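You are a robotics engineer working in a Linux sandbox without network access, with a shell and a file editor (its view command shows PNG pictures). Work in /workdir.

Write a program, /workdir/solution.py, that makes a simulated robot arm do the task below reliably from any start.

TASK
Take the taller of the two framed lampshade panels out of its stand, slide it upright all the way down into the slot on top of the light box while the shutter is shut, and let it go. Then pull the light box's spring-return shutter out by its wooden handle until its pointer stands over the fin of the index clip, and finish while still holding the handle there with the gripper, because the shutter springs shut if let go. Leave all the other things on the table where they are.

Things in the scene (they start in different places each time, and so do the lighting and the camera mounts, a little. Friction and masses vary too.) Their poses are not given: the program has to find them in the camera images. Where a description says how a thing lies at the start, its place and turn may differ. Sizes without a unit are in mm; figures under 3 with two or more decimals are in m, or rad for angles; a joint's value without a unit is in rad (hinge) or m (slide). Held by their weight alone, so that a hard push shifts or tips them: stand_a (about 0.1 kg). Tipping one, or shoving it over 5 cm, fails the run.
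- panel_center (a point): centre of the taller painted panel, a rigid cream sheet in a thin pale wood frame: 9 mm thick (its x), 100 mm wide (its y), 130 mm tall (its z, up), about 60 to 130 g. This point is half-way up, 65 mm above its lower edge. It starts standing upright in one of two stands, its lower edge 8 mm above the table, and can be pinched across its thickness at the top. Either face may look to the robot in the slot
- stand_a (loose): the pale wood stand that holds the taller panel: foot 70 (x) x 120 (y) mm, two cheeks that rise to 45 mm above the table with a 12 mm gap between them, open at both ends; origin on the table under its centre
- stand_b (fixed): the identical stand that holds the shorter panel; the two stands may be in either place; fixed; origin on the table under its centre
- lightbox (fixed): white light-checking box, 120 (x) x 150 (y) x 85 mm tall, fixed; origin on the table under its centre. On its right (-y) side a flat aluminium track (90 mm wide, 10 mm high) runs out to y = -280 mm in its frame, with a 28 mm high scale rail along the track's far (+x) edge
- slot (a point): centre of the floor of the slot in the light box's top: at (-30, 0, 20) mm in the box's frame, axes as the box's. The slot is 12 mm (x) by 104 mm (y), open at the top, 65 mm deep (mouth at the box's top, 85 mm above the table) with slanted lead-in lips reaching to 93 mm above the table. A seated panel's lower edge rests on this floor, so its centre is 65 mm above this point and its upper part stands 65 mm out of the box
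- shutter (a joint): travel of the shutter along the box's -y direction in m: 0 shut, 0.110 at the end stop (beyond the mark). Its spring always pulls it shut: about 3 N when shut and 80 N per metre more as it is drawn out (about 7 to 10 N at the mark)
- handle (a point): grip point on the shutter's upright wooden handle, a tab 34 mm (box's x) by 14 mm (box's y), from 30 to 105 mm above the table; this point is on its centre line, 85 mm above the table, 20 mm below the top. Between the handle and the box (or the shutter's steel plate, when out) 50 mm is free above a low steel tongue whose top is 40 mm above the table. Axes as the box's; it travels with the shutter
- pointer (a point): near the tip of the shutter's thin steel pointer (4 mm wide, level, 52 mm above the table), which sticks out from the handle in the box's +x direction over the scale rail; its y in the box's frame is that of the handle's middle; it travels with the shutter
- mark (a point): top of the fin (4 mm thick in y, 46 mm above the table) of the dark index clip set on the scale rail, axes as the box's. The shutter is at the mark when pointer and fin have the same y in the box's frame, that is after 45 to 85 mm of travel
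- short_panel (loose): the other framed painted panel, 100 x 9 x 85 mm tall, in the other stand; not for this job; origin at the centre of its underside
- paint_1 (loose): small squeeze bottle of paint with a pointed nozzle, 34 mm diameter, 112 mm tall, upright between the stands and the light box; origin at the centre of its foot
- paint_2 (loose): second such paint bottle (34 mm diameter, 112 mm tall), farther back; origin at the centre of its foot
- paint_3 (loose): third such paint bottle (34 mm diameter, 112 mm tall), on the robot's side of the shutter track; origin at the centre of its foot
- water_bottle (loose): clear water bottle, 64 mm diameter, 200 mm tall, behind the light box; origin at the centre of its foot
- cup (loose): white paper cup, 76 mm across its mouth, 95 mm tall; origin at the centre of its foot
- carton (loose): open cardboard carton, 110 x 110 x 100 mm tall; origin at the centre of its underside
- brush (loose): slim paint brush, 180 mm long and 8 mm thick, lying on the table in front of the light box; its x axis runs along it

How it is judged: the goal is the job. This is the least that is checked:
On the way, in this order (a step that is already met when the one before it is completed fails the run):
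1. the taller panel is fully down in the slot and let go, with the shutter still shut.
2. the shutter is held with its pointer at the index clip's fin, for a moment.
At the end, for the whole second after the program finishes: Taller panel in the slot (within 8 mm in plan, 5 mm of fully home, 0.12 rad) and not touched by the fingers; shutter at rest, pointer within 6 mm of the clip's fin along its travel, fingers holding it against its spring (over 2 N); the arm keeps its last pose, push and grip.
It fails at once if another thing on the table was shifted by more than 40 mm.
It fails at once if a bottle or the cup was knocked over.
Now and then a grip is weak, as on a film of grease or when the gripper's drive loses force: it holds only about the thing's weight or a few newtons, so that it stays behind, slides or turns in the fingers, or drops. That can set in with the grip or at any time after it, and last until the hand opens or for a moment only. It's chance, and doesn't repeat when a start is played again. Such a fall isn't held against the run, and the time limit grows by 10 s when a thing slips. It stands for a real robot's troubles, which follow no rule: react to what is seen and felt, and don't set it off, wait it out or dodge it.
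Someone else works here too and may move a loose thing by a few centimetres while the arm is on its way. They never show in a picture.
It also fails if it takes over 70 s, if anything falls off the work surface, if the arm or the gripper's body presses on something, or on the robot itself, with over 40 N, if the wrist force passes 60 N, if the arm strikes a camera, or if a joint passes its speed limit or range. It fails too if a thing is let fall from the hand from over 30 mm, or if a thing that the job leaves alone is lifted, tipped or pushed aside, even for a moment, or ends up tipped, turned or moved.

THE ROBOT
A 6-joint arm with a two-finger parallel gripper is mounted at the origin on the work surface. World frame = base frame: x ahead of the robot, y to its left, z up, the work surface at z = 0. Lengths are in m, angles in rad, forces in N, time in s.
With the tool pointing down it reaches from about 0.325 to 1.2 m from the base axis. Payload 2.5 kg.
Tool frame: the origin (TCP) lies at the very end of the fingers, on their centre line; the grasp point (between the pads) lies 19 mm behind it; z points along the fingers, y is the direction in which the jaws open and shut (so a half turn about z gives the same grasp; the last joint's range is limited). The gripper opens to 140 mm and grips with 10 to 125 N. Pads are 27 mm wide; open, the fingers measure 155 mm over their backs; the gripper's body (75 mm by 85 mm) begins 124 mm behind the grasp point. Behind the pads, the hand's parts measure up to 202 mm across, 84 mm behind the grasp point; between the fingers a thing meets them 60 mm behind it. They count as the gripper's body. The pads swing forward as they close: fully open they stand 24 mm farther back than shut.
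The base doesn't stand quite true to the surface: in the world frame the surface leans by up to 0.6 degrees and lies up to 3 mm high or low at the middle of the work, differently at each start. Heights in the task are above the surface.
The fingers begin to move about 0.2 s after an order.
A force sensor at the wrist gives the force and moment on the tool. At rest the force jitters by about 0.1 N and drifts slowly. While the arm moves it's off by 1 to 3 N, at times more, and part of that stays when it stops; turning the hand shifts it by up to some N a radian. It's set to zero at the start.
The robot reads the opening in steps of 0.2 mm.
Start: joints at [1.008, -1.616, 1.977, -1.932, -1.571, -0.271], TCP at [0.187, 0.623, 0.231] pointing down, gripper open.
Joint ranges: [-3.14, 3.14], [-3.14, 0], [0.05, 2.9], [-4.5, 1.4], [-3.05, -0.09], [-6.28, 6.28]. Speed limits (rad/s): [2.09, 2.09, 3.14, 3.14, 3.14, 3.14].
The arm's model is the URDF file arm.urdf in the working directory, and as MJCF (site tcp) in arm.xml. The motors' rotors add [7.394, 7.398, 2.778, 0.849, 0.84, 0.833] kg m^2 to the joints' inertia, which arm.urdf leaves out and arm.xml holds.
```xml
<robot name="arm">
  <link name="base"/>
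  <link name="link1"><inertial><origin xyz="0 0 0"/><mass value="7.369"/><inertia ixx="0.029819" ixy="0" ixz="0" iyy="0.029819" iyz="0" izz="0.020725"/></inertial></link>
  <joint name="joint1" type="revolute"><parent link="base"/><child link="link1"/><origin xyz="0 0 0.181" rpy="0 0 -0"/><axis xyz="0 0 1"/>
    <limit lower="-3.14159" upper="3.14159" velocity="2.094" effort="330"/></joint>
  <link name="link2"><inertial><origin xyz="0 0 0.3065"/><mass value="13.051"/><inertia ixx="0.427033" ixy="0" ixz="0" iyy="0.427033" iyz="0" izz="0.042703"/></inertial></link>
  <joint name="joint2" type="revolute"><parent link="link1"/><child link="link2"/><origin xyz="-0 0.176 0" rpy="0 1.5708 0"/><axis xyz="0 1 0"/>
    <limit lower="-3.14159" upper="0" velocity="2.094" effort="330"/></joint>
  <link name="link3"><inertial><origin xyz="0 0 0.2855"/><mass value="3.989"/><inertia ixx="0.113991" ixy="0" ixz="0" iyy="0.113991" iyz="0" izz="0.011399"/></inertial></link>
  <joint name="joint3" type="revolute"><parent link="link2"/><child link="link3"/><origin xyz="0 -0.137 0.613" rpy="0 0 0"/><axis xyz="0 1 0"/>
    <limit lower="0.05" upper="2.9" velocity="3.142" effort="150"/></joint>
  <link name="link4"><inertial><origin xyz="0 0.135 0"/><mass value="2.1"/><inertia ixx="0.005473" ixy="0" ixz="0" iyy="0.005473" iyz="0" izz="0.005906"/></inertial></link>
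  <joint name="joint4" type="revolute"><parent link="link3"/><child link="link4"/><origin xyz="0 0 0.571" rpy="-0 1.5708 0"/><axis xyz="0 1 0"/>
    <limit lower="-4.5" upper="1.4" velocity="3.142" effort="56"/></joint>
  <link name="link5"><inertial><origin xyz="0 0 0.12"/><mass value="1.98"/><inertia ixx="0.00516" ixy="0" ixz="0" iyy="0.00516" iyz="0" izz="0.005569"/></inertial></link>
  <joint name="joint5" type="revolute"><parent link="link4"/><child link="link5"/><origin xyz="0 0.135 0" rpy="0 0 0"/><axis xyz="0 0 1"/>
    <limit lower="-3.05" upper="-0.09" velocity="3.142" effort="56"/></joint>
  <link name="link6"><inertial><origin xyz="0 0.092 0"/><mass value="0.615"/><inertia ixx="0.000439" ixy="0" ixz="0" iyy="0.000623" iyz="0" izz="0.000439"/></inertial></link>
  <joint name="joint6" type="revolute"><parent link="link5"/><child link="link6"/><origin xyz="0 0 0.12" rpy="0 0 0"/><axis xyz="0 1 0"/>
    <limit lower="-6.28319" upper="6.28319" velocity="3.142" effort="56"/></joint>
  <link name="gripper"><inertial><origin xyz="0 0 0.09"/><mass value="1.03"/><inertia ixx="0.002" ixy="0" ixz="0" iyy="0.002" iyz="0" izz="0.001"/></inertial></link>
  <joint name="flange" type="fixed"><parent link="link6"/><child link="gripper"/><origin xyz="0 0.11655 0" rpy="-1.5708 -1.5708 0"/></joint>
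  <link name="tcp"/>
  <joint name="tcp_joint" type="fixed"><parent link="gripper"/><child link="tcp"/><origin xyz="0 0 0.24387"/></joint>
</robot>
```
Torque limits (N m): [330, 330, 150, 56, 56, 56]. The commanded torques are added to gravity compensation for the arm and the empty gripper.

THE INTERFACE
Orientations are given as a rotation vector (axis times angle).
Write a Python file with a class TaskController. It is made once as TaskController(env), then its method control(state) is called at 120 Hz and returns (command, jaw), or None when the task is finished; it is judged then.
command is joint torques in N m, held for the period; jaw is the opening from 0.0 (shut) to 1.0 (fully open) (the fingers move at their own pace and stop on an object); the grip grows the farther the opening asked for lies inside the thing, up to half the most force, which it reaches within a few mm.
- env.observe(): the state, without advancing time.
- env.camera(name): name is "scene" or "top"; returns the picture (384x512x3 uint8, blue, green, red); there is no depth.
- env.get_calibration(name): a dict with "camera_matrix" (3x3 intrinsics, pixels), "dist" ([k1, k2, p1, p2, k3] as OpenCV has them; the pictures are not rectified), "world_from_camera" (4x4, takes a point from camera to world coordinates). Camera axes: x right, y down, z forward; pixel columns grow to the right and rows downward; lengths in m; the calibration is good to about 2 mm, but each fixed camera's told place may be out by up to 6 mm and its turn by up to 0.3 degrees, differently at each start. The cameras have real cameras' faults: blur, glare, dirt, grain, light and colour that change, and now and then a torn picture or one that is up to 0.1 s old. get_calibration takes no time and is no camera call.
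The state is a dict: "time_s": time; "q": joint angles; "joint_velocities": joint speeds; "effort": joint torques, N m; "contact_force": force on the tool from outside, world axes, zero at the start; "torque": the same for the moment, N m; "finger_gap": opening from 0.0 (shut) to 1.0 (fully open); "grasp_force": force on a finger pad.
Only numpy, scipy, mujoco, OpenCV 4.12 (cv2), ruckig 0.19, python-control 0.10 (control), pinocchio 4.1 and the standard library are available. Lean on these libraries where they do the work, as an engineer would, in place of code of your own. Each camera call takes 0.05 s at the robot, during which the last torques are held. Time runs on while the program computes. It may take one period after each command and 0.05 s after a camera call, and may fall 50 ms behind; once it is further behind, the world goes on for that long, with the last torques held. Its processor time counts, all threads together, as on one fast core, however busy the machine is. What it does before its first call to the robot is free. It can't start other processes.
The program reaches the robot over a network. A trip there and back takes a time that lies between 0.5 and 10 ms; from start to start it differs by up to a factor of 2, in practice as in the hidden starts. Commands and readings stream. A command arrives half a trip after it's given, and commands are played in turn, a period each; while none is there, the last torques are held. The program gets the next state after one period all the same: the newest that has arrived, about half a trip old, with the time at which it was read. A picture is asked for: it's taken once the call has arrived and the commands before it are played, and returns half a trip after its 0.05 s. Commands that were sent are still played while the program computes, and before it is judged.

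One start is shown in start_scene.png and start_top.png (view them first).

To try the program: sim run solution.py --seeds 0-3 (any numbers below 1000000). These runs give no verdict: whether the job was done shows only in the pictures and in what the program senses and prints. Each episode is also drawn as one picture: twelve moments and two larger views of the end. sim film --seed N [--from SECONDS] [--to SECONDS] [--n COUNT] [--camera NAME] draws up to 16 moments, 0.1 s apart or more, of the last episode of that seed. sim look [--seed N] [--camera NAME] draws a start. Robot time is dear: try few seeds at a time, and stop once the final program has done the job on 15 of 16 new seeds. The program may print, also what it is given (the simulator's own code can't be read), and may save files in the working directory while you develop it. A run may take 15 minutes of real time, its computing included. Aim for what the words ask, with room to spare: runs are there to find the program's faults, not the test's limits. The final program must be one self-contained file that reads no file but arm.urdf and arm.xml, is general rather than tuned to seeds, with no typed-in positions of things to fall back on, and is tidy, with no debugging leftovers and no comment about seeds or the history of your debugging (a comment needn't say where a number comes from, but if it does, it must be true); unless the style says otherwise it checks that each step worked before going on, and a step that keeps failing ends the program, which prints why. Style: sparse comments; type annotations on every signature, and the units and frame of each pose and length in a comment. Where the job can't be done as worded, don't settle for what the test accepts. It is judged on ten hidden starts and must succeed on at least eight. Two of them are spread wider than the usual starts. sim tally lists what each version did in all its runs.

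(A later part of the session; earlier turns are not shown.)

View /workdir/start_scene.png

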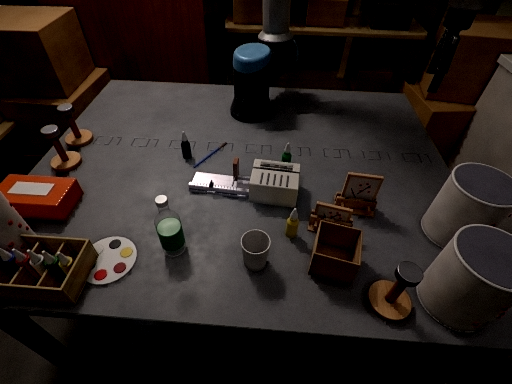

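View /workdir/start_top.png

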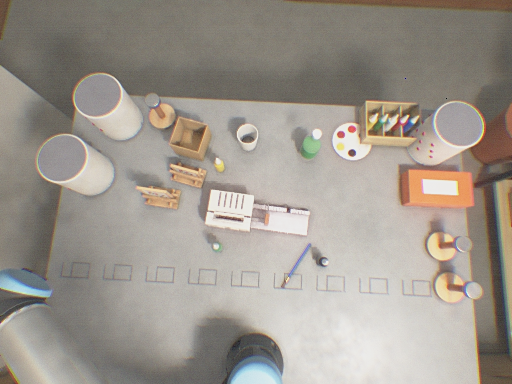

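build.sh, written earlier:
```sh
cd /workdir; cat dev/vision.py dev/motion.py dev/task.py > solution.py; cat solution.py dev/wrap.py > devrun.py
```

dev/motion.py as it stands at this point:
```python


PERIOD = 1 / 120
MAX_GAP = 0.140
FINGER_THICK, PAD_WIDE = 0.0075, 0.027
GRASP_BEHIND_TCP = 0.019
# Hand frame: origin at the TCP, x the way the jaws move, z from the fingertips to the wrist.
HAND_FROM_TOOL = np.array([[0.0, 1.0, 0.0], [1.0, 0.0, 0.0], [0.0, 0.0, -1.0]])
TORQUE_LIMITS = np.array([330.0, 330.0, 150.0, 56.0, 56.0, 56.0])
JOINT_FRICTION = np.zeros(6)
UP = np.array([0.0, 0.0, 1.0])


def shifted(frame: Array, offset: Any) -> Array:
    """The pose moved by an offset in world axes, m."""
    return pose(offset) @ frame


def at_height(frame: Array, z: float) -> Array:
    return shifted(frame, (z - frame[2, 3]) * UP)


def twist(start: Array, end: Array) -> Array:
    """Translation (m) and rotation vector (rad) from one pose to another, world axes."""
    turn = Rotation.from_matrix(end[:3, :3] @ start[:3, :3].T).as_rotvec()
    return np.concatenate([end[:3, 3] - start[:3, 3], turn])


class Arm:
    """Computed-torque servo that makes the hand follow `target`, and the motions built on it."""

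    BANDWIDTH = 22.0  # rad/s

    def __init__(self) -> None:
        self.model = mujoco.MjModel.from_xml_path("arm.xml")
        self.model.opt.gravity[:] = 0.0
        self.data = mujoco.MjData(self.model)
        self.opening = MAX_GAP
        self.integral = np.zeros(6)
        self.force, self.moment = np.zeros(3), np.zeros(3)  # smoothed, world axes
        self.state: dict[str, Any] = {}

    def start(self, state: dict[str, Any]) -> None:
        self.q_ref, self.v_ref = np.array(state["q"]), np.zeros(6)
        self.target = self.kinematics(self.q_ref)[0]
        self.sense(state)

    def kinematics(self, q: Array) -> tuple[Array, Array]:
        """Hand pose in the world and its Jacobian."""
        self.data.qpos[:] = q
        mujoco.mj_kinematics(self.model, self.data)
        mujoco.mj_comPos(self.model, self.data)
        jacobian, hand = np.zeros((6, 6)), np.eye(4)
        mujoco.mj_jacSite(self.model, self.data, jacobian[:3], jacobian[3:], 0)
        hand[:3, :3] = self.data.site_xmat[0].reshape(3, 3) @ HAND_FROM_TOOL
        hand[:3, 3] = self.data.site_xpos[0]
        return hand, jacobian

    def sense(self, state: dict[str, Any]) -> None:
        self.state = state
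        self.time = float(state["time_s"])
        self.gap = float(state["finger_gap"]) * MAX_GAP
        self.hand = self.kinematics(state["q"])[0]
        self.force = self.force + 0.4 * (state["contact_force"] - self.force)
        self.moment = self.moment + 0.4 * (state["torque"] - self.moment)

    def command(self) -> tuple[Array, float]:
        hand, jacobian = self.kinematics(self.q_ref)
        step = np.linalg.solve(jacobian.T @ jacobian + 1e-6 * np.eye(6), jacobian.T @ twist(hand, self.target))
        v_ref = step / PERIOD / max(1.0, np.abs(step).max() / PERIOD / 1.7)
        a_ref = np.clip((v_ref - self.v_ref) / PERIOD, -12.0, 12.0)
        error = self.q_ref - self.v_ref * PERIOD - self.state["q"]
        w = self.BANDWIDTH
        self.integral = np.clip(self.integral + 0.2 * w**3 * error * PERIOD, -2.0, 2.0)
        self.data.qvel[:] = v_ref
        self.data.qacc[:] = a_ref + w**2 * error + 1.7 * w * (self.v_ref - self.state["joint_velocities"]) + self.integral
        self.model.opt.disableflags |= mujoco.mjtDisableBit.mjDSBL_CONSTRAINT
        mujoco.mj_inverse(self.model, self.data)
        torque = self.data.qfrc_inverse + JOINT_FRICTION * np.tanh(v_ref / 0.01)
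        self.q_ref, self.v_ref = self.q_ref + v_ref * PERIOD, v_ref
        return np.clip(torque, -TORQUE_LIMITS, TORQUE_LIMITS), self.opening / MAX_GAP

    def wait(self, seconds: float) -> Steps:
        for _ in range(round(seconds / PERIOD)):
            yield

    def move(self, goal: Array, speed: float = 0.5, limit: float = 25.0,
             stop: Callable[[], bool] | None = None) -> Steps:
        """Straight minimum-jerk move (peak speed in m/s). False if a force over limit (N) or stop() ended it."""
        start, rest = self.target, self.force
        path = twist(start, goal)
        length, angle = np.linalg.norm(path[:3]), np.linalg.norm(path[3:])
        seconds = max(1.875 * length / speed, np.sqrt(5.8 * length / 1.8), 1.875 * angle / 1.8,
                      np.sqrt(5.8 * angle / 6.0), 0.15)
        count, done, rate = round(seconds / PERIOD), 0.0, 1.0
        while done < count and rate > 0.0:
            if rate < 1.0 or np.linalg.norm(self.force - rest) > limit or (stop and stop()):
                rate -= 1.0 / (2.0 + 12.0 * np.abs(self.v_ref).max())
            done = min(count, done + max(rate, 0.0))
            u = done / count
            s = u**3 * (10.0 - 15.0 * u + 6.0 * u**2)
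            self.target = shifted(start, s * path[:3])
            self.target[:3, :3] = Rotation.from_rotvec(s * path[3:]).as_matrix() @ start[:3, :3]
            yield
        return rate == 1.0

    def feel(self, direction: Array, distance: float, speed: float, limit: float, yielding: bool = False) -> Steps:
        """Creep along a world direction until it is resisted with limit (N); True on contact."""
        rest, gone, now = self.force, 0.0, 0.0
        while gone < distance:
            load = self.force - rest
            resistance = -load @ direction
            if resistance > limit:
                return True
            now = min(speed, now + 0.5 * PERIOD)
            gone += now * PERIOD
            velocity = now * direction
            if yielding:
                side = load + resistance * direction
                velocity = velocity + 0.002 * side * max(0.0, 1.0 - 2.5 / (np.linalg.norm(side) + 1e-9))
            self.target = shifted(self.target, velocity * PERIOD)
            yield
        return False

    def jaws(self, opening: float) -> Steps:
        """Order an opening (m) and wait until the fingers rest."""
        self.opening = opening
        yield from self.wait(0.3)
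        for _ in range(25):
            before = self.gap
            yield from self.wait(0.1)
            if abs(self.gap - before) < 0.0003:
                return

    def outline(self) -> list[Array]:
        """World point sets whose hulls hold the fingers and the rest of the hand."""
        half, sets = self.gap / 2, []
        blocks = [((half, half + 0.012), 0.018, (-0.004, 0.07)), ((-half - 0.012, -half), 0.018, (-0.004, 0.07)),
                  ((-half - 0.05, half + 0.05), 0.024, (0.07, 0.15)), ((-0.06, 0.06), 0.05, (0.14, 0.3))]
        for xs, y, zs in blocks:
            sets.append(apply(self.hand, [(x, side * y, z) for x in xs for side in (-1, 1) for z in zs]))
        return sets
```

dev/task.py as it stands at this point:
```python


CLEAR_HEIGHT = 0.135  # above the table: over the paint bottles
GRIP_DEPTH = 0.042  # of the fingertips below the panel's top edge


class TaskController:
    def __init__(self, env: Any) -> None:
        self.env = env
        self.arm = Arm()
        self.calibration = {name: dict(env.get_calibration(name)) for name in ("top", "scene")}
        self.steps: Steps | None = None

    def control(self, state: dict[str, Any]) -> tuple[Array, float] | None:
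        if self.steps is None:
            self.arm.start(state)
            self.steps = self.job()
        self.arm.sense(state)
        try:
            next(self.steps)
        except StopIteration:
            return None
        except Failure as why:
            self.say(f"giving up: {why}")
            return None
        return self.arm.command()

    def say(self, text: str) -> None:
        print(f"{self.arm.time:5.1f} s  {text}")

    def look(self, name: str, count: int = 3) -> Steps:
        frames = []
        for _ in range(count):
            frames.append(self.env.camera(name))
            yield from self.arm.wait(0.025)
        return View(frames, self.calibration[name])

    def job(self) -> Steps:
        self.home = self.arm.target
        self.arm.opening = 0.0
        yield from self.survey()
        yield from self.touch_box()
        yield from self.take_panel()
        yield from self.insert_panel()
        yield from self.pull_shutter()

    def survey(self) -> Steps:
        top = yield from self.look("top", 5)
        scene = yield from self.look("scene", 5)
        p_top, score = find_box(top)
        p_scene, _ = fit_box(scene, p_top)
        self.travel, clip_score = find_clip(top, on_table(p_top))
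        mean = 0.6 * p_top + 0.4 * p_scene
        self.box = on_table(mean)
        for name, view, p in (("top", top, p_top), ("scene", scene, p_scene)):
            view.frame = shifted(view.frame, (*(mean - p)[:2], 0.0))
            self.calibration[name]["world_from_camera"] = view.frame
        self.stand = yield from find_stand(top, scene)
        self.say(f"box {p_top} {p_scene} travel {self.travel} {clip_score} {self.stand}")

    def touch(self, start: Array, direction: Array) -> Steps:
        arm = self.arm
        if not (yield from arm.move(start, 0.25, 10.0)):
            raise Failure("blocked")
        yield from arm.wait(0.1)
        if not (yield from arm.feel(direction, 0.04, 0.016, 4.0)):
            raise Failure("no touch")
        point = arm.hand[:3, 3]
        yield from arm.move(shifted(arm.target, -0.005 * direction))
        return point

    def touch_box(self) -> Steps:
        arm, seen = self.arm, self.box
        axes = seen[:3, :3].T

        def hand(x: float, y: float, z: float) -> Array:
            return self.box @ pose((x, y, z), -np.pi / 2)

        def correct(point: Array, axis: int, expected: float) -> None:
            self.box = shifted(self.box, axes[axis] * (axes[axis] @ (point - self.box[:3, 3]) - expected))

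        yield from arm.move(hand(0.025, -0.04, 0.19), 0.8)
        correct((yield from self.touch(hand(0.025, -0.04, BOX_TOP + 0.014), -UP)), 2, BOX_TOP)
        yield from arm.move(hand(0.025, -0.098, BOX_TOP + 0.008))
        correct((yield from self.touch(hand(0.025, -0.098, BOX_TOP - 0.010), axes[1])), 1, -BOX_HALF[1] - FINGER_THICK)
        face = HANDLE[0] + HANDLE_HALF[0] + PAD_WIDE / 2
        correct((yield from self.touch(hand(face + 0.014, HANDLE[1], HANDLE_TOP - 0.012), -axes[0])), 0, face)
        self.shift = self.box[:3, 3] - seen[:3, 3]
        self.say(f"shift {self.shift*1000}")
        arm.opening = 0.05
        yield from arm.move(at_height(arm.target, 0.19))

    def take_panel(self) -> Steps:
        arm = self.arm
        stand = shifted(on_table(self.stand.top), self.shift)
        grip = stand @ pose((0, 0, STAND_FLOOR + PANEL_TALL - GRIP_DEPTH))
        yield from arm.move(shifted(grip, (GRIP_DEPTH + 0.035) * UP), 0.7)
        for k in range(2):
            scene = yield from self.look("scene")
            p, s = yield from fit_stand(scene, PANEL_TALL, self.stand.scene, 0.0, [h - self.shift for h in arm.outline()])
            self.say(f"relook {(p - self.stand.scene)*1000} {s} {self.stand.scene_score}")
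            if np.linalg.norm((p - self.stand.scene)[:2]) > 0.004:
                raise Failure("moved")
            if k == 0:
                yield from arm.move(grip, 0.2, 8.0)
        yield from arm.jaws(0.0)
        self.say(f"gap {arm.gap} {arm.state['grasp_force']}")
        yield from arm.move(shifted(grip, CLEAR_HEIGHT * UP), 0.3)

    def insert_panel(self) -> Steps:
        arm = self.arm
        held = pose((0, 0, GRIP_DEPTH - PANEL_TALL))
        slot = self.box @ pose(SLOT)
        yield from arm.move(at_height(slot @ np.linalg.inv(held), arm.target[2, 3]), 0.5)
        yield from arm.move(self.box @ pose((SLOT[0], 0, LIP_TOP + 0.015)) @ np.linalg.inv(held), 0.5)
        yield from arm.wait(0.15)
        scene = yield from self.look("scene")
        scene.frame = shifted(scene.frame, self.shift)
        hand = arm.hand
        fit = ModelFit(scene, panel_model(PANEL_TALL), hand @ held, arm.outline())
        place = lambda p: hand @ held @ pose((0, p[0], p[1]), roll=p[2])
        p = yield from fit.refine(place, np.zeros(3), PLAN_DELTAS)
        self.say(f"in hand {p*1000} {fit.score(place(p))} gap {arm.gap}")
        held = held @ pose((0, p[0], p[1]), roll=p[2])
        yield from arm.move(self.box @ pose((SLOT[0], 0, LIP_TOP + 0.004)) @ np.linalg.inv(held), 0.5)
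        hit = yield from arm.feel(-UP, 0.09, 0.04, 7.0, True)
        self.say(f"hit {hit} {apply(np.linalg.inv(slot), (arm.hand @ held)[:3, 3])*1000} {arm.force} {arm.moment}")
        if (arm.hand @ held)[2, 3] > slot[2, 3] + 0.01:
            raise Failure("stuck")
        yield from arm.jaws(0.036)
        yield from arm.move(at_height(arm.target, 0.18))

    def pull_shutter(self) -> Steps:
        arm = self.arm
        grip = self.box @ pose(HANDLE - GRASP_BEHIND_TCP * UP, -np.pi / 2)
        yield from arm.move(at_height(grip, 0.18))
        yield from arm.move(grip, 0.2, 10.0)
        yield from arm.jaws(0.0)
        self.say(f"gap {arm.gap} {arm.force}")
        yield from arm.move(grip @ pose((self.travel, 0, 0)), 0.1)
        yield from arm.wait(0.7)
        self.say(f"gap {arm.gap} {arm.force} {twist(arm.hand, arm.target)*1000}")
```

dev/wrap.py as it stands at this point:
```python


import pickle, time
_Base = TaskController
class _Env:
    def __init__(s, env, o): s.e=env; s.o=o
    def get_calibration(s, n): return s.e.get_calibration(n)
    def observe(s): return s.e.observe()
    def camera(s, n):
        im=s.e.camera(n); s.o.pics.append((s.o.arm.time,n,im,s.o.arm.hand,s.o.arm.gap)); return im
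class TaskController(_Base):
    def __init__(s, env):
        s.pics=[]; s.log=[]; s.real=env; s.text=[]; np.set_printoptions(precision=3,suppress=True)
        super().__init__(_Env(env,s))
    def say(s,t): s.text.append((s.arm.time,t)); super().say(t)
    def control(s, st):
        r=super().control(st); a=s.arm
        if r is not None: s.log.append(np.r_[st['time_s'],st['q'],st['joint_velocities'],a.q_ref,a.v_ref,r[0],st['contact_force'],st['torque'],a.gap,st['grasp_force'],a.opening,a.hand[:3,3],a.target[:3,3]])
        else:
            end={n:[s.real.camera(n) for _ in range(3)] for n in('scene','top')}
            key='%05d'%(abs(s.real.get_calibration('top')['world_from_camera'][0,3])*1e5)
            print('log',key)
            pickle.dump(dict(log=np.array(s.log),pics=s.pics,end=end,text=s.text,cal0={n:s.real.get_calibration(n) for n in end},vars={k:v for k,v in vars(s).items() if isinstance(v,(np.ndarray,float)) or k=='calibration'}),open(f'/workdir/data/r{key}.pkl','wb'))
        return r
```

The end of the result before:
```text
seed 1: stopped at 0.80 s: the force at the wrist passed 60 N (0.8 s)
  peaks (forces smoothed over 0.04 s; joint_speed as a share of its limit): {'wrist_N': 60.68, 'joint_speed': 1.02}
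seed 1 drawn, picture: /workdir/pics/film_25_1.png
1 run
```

```bash
cd /workdir; python - <<'E'
s=open('dev/motion.py').read()
s=s.replace("""        self.q_ref, self.v_ref = self.q_ref + v_ref""","""        if self.coasting:
            torque, self.integral = self.steady_torque, before
        self.steady_torque = self.steady_torque + 0.1 * (torque - self.steady_torque)
        self.q_ref, self.v_ref = self.q_ref + v_ref""")
s=s.replace("        w = self.BANDWIDTH\n","        w, before = self.BANDWIDTH, self.integral\n")
s=s.replace("        self.integral = np.zeros(6)\n","        self.integral = np.zeros(6)\n        self.steady_torque = np.zeros(6)\n        self.coasting = False  # while set, the smoothed torque is sent: safe to hold through a camera call\n")
open('dev/motion.py','w').write(s)
s=open('dev/task.py').read()
s=s.replace("""        frames = []
        for _ in range(count):
            frames.append(self.env.camera(name))
            yield from self.arm.wait(0.025)
        return View(frames, self.calibration[name])
""","""        self.arm.coasting = True
        yield
        view = View([self.env.camera(name) for _ in range(count)], self.calibration[name])
        yield
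        self.arm.coasting = False
        return view
""").replace("        p_top, score = find_box","        self.arm.coasting = True\n        yield\n        p_top, score = find_box").replace("        self.say(f\"box {p_top}","        self.arm.coasting = False\n        self.say(f\"box {p_top}")
open('dev/task.py','w').write(s)
E
sh dev/build.sh; cat devrun.py - > t.py <<'E'
    def job(s):
        a=s.arm; h=a.target
        yield from a.wait(.3)
        a.opening=0
        yield from a.move(pose((.5,-.1,.25),-1.5),.8)
        yield from a.wait(.3)
        yield from a.feel(-UP,.015,.016,40)
        yield from a.feel(np.array([0,1.,0]),.015,.016,40)
        yield from a.move(pose((.55,.3,.3),0),.5)
        yield from a.wait(.3)
        yield from s.look('scene')
        yield from a.wait(.3)
        yield from a.move(pose((.4,.1,.25),0,.3,.3),.3)
        yield from a.move(pose((.5,.1,.35),.5,-.3,-.3),.3)
        yield from a.wait(.3)
E
sim run t.py --seeds 1; python -c "import matplotlib"
```

```text
seed 1: stopped at 2.58 s: the force at the wrist passed 60 N (2.58 s)
  peaks (forces smoothed over 0.04 s; joint_speed as a share of its limit): {'wrist_N': 61.04, 'joint_speed': 0.82}
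seed 1 drawn, picture: /workdir/pics/film_26_1.png
1 run
```

```bash
cd /workdir; cat devrun.py > /dev/null; sed -i 's/        r=super().control(st); a=s.arm/        r=super().control(st); a=s.arm\n        if np.linalg.norm(st["contact_force"])>40: r=None; print("ABORT force")/' dev/wrap.py; sed -n '/^    def job(s):/,$p' t.py > dev/tj.py; sh dev/build.sh; cat devrun.py dev/tj.py > t.py; sim run t.py --seeds 1
cat > dev/plot.py <<'E'
import pickle,sys,glob,os,cv2,numpy as np
def last(k=None): return pickle.load(open(f'data/r{k}.pkl' if k else max(glob.glob('data/r[0-9]*.pkl'),key=os.path.getmtime),'rb'))
def plot(t,rows,W=1600,H=190):
    out=[]
    for name,Y in rows:
        Y=Y.reshape(len(t),-1);im=np.full((H,W,3),255,np.uint8);lo,hi=Y.min(),Y.max()+1e-9
        X=lambda t_:(t_-t[0])/(t[-1]-t[0])*(W-1)
        for s in range(int(t[0])+1,int(t[-1])+1): cv2.line(im,(int(X(s)),0),(int(X(s)),H),(225,225,225));cv2.putText(im,str(s),(int(X(s)),H-3),0,.35,(0,0,0))
        y0=int(hi/(hi-lo)*(H-1));cv2.line(im,(0,y0),(W,y0),(200,200,200))
        for y,c in zip(Y.T,[(0,0,255),(0,160,0),(255,0,0),(0,160,200),(200,0,200),(0,0,0)]): cv2.polylines(im,[np.int32(np.c_[X(t),(hi-y)/(hi-lo)*(H-1)])],False,c)
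        cv2.putText(im,f'{name} {lo:.3f}..{hi:.3f}',(5,14),0,.5,(0,0,0));im[-1]=0;out.append(im)
    cv2.imwrite('z.png',np.vstack(out))
if __name__=='__main__':
    L=last(sys.argv[1] if len(sys.argv)>1 else None)['log']
    if len(sys.argv)>2: L=L[(L[:,0]>float(sys.argv[2]))&(L[:,0]<float(sys.argv[3]))]
    plot(L[:,0],[('qd',L[:,7:13]),('qerr',(np.roll(L[:,13:19],2,0)-L[:,1:7]).clip(-.02,.02)),('tau',L[:,25:31]),('F',L[:,31:34]),('M',L[:,34:37]),('gap mm/grip',np.c_[L[:,37].clip(0,.06)*1000,L[:,38]]),('xerr',(np.roll(L[:,43:46],2,0)-L[:,40:43]).clip(-.004,.004)*1000),('z',L[:,42])])
E
python dev/plot.py
```

View /workdir/z.png

```text
seed 1: stopped at 2.49 s: the force at the wrist passed 60 N (2.49 s)
  peaks (forces smoothed over 0.04 s; joint_speed as a share of its limit): {'wrist_N': 105.42, 'joint_speed': 0.84}
  printed:
    ABORT force
seed 1 drawn, picture: /workdir/pics/film_27_1.png
1 run
Traceback (most recent call last):
  File "/workdir/dev/plot.py", line 14, in <module>
    L=last(sys.argv[1] if len(sys.argv)>1 else None)['log']
      ~~~~^^^^^^^^^^^^^^^^^^^^^^^^^^^^^^^^^^^^^^^^^^
  File "/workdir/dev/plot.py", line 2, in last
    def last(k=None): return pickle.load(open(f'data/r{k}.pkl' if k else max(glob.glob('data/r[0-9]*.pkl'),key=os.path.getmtime),'rb'))
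                                                                         ~~~^^^^^^^^^^^^^^^^^^^^^^^^^^^^^^^^^^^^^^^^^^^^^^^^^^^^
ValueError: max() iterable argument is empty
```

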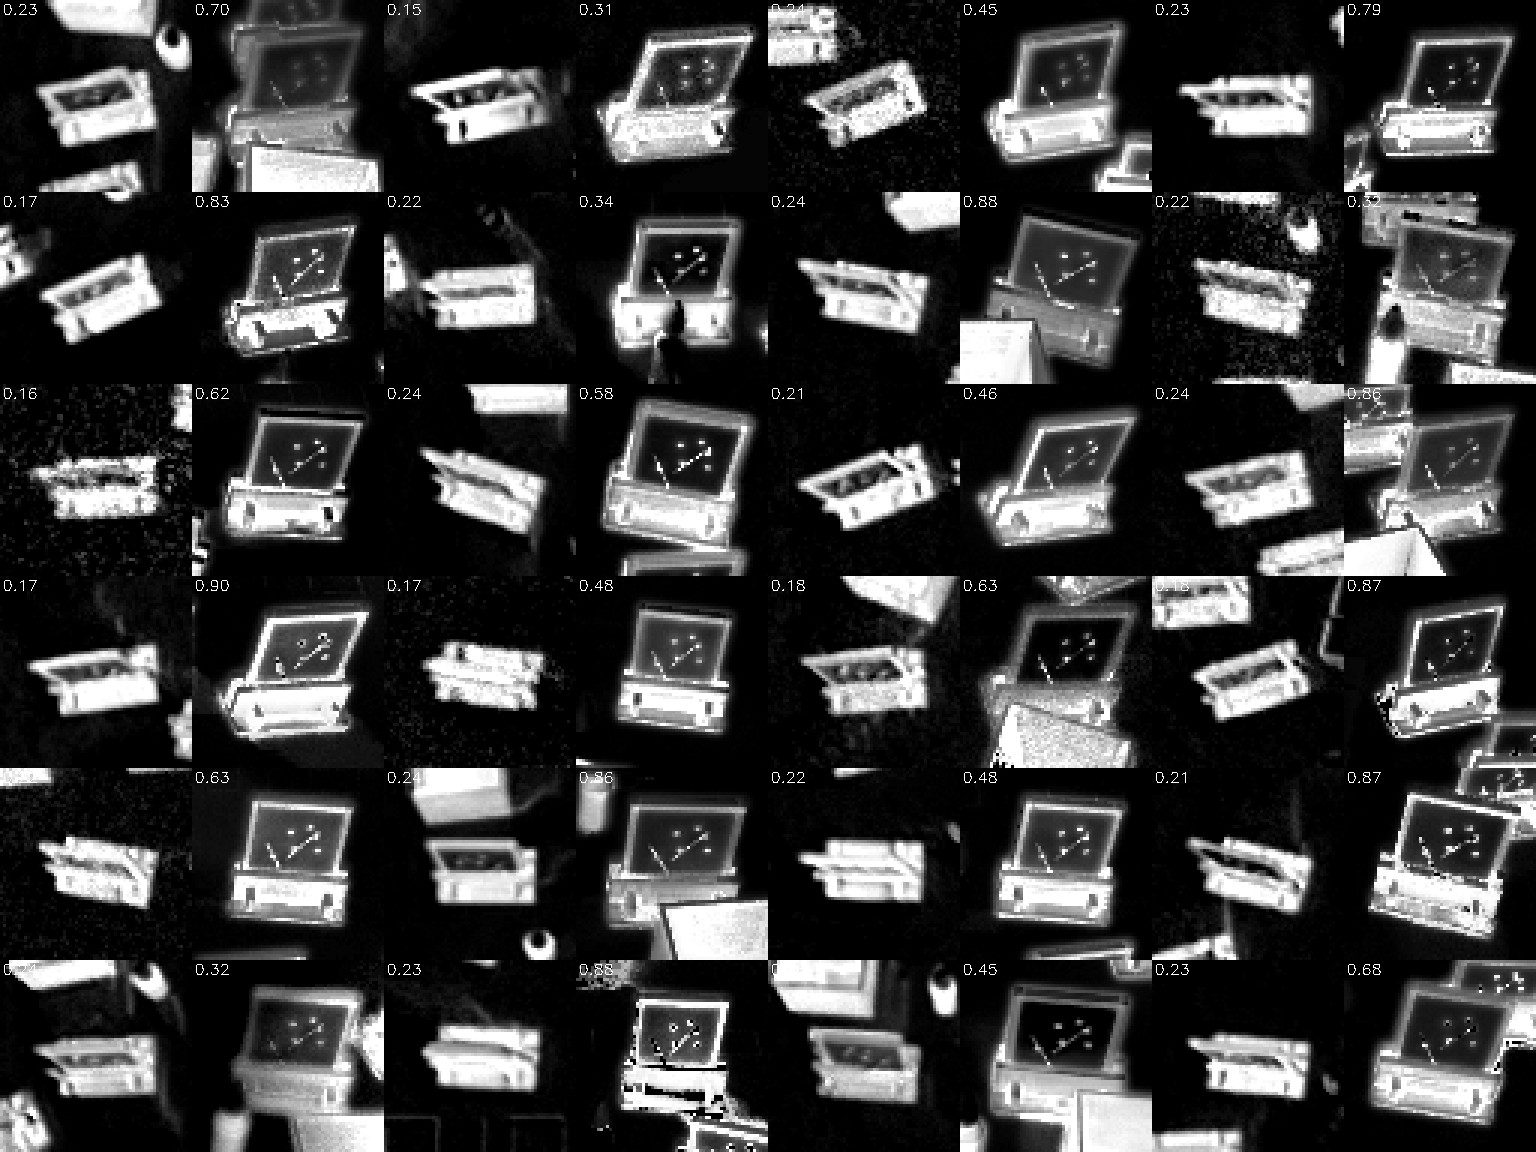

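```bash
cd /workdir; cat > dev/local.py <<'E'
import sys,mujoco,numpy as np;sys.path[:0]=['.','dev']
import t as T, plot
m=mujoco.MjModel.from_xml_path('arm.xml');m.opt.gravity[:]=0;m.opt.timestep=1/960;m.dof_frictionloss[:]=[5,5,3,1,1,1];d=mujoco.MjData(m);d.qpos[:]=[1.008, -1.616, 1.977, -1.932, -1.571, -0.271]
class E:
    def get_calibration(s,n): return plot.pickle.load(open('data/s0.pkl','rb'))['cal'][n]
    def camera(s,n): mujoco.mj_step(m,d,48);return np.ones((384,512,3),np.uint8)
c=T.TaskController(E());Q=[np.zeros(6)]
while 1:
    r=c.control(dict(time_s=d.time,q=d.qpos.copy(),joint_velocities=d.qvel.copy(),contact_force=np.zeros(3),torque=np.zeros(3),finger_gap=1.,grasp_force=0.))
    if r is None: break
    Q.append(r[0]);d.qfrc_applied[:]=Q.pop(0);mujoco.mj_step(m,d,8)
E
python dev/local.py && python dev/plot.py
```

View /workdir/z.png

```text
log 31875
```

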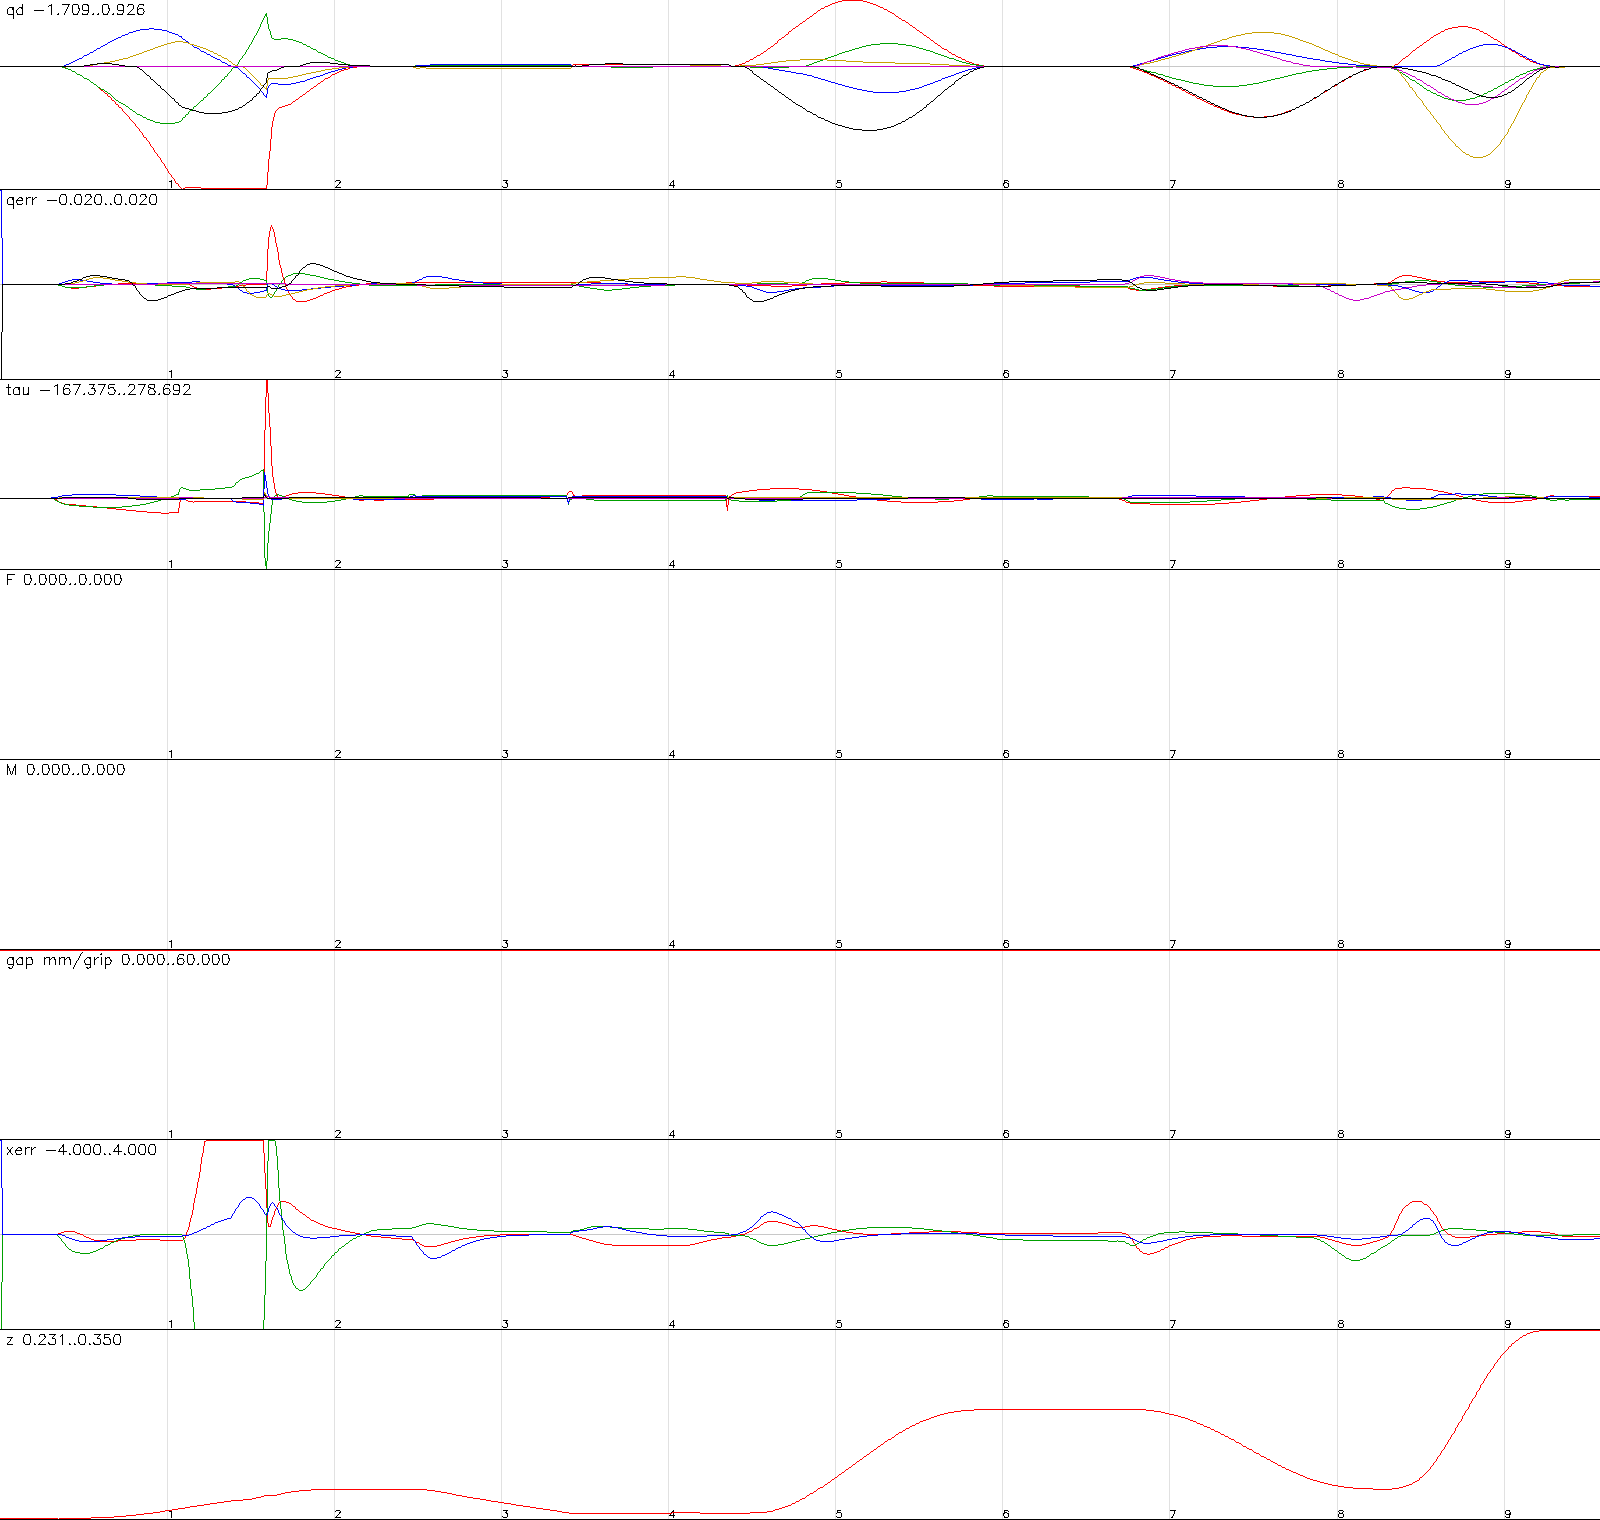

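```bash
cd /workdir; rm data/r[0-9]*.pkl; python - <<'E'
s=open('dev/motion.py').read()
s=s.replace("""        seconds = max(1.875 * length / speed, np.sqrt(5.8 * length / 1.8), 1.875 * angle / 1.8,
                      np.sqrt(5.8 * angle / 6.0), 0.15)
""","""        sweep = abs(np.arctan2(goal[1, 3], goal[0, 3]) - np.arctan2(start[1, 3], start[0, 3]))
        seconds = max(1.875 * length / speed, np.sqrt(5.8 * length / 1.5), 1.875 * angle / 1.6,
                      np.sqrt(5.8 * angle / 5.0), 1.875 * sweep / 1.2, 0.2)
""").replace("BANDWIDTH = 22.0","BANDWIDTH = 16.0").replace("np.abs(step).max() / PERIOD / 1.7","np.abs(step / SPEED_LIMITS).max() / PERIOD / 0.9").replace("JOINT_FRICTION = ","SPEED_LIMITS = np.array([2.09, 2.09, 3.14, 3.14, 3.14, 3.14])\nJOINT_FRICTION = ")
open('dev/motion.py','w').write(s)
s=open('dev/wrap.py').read()
s=s.replace("""end={n:[s.real.camera(n) for _ in range(3)] for n in('scene','top')}""","""end={n:[s.real.camera(n) for _ in range(0 if np.linalg.norm(st['contact_force'])>30 else 2)] for n in('scene','top')}""").replace(">40",">30")
open('dev/wrap.py','w').write(s)
E
sh dev/build.sh; cat devrun.py dev/tj.py > t.py; sim run t.py --seeds 1; python dev/plot.py
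```

View /workdir/z.png

```text
seed 1: ran (11.93 s)
  peaks (forces smoothed over 0.04 s; joint_speed as a share of its limit): {'wrist_N': 1.93, 'joint_speed': 0.76}
  printed:
    log 31875
seed 1 drawn, picture: /workdir/pics/film_28_1.png
1 run
```

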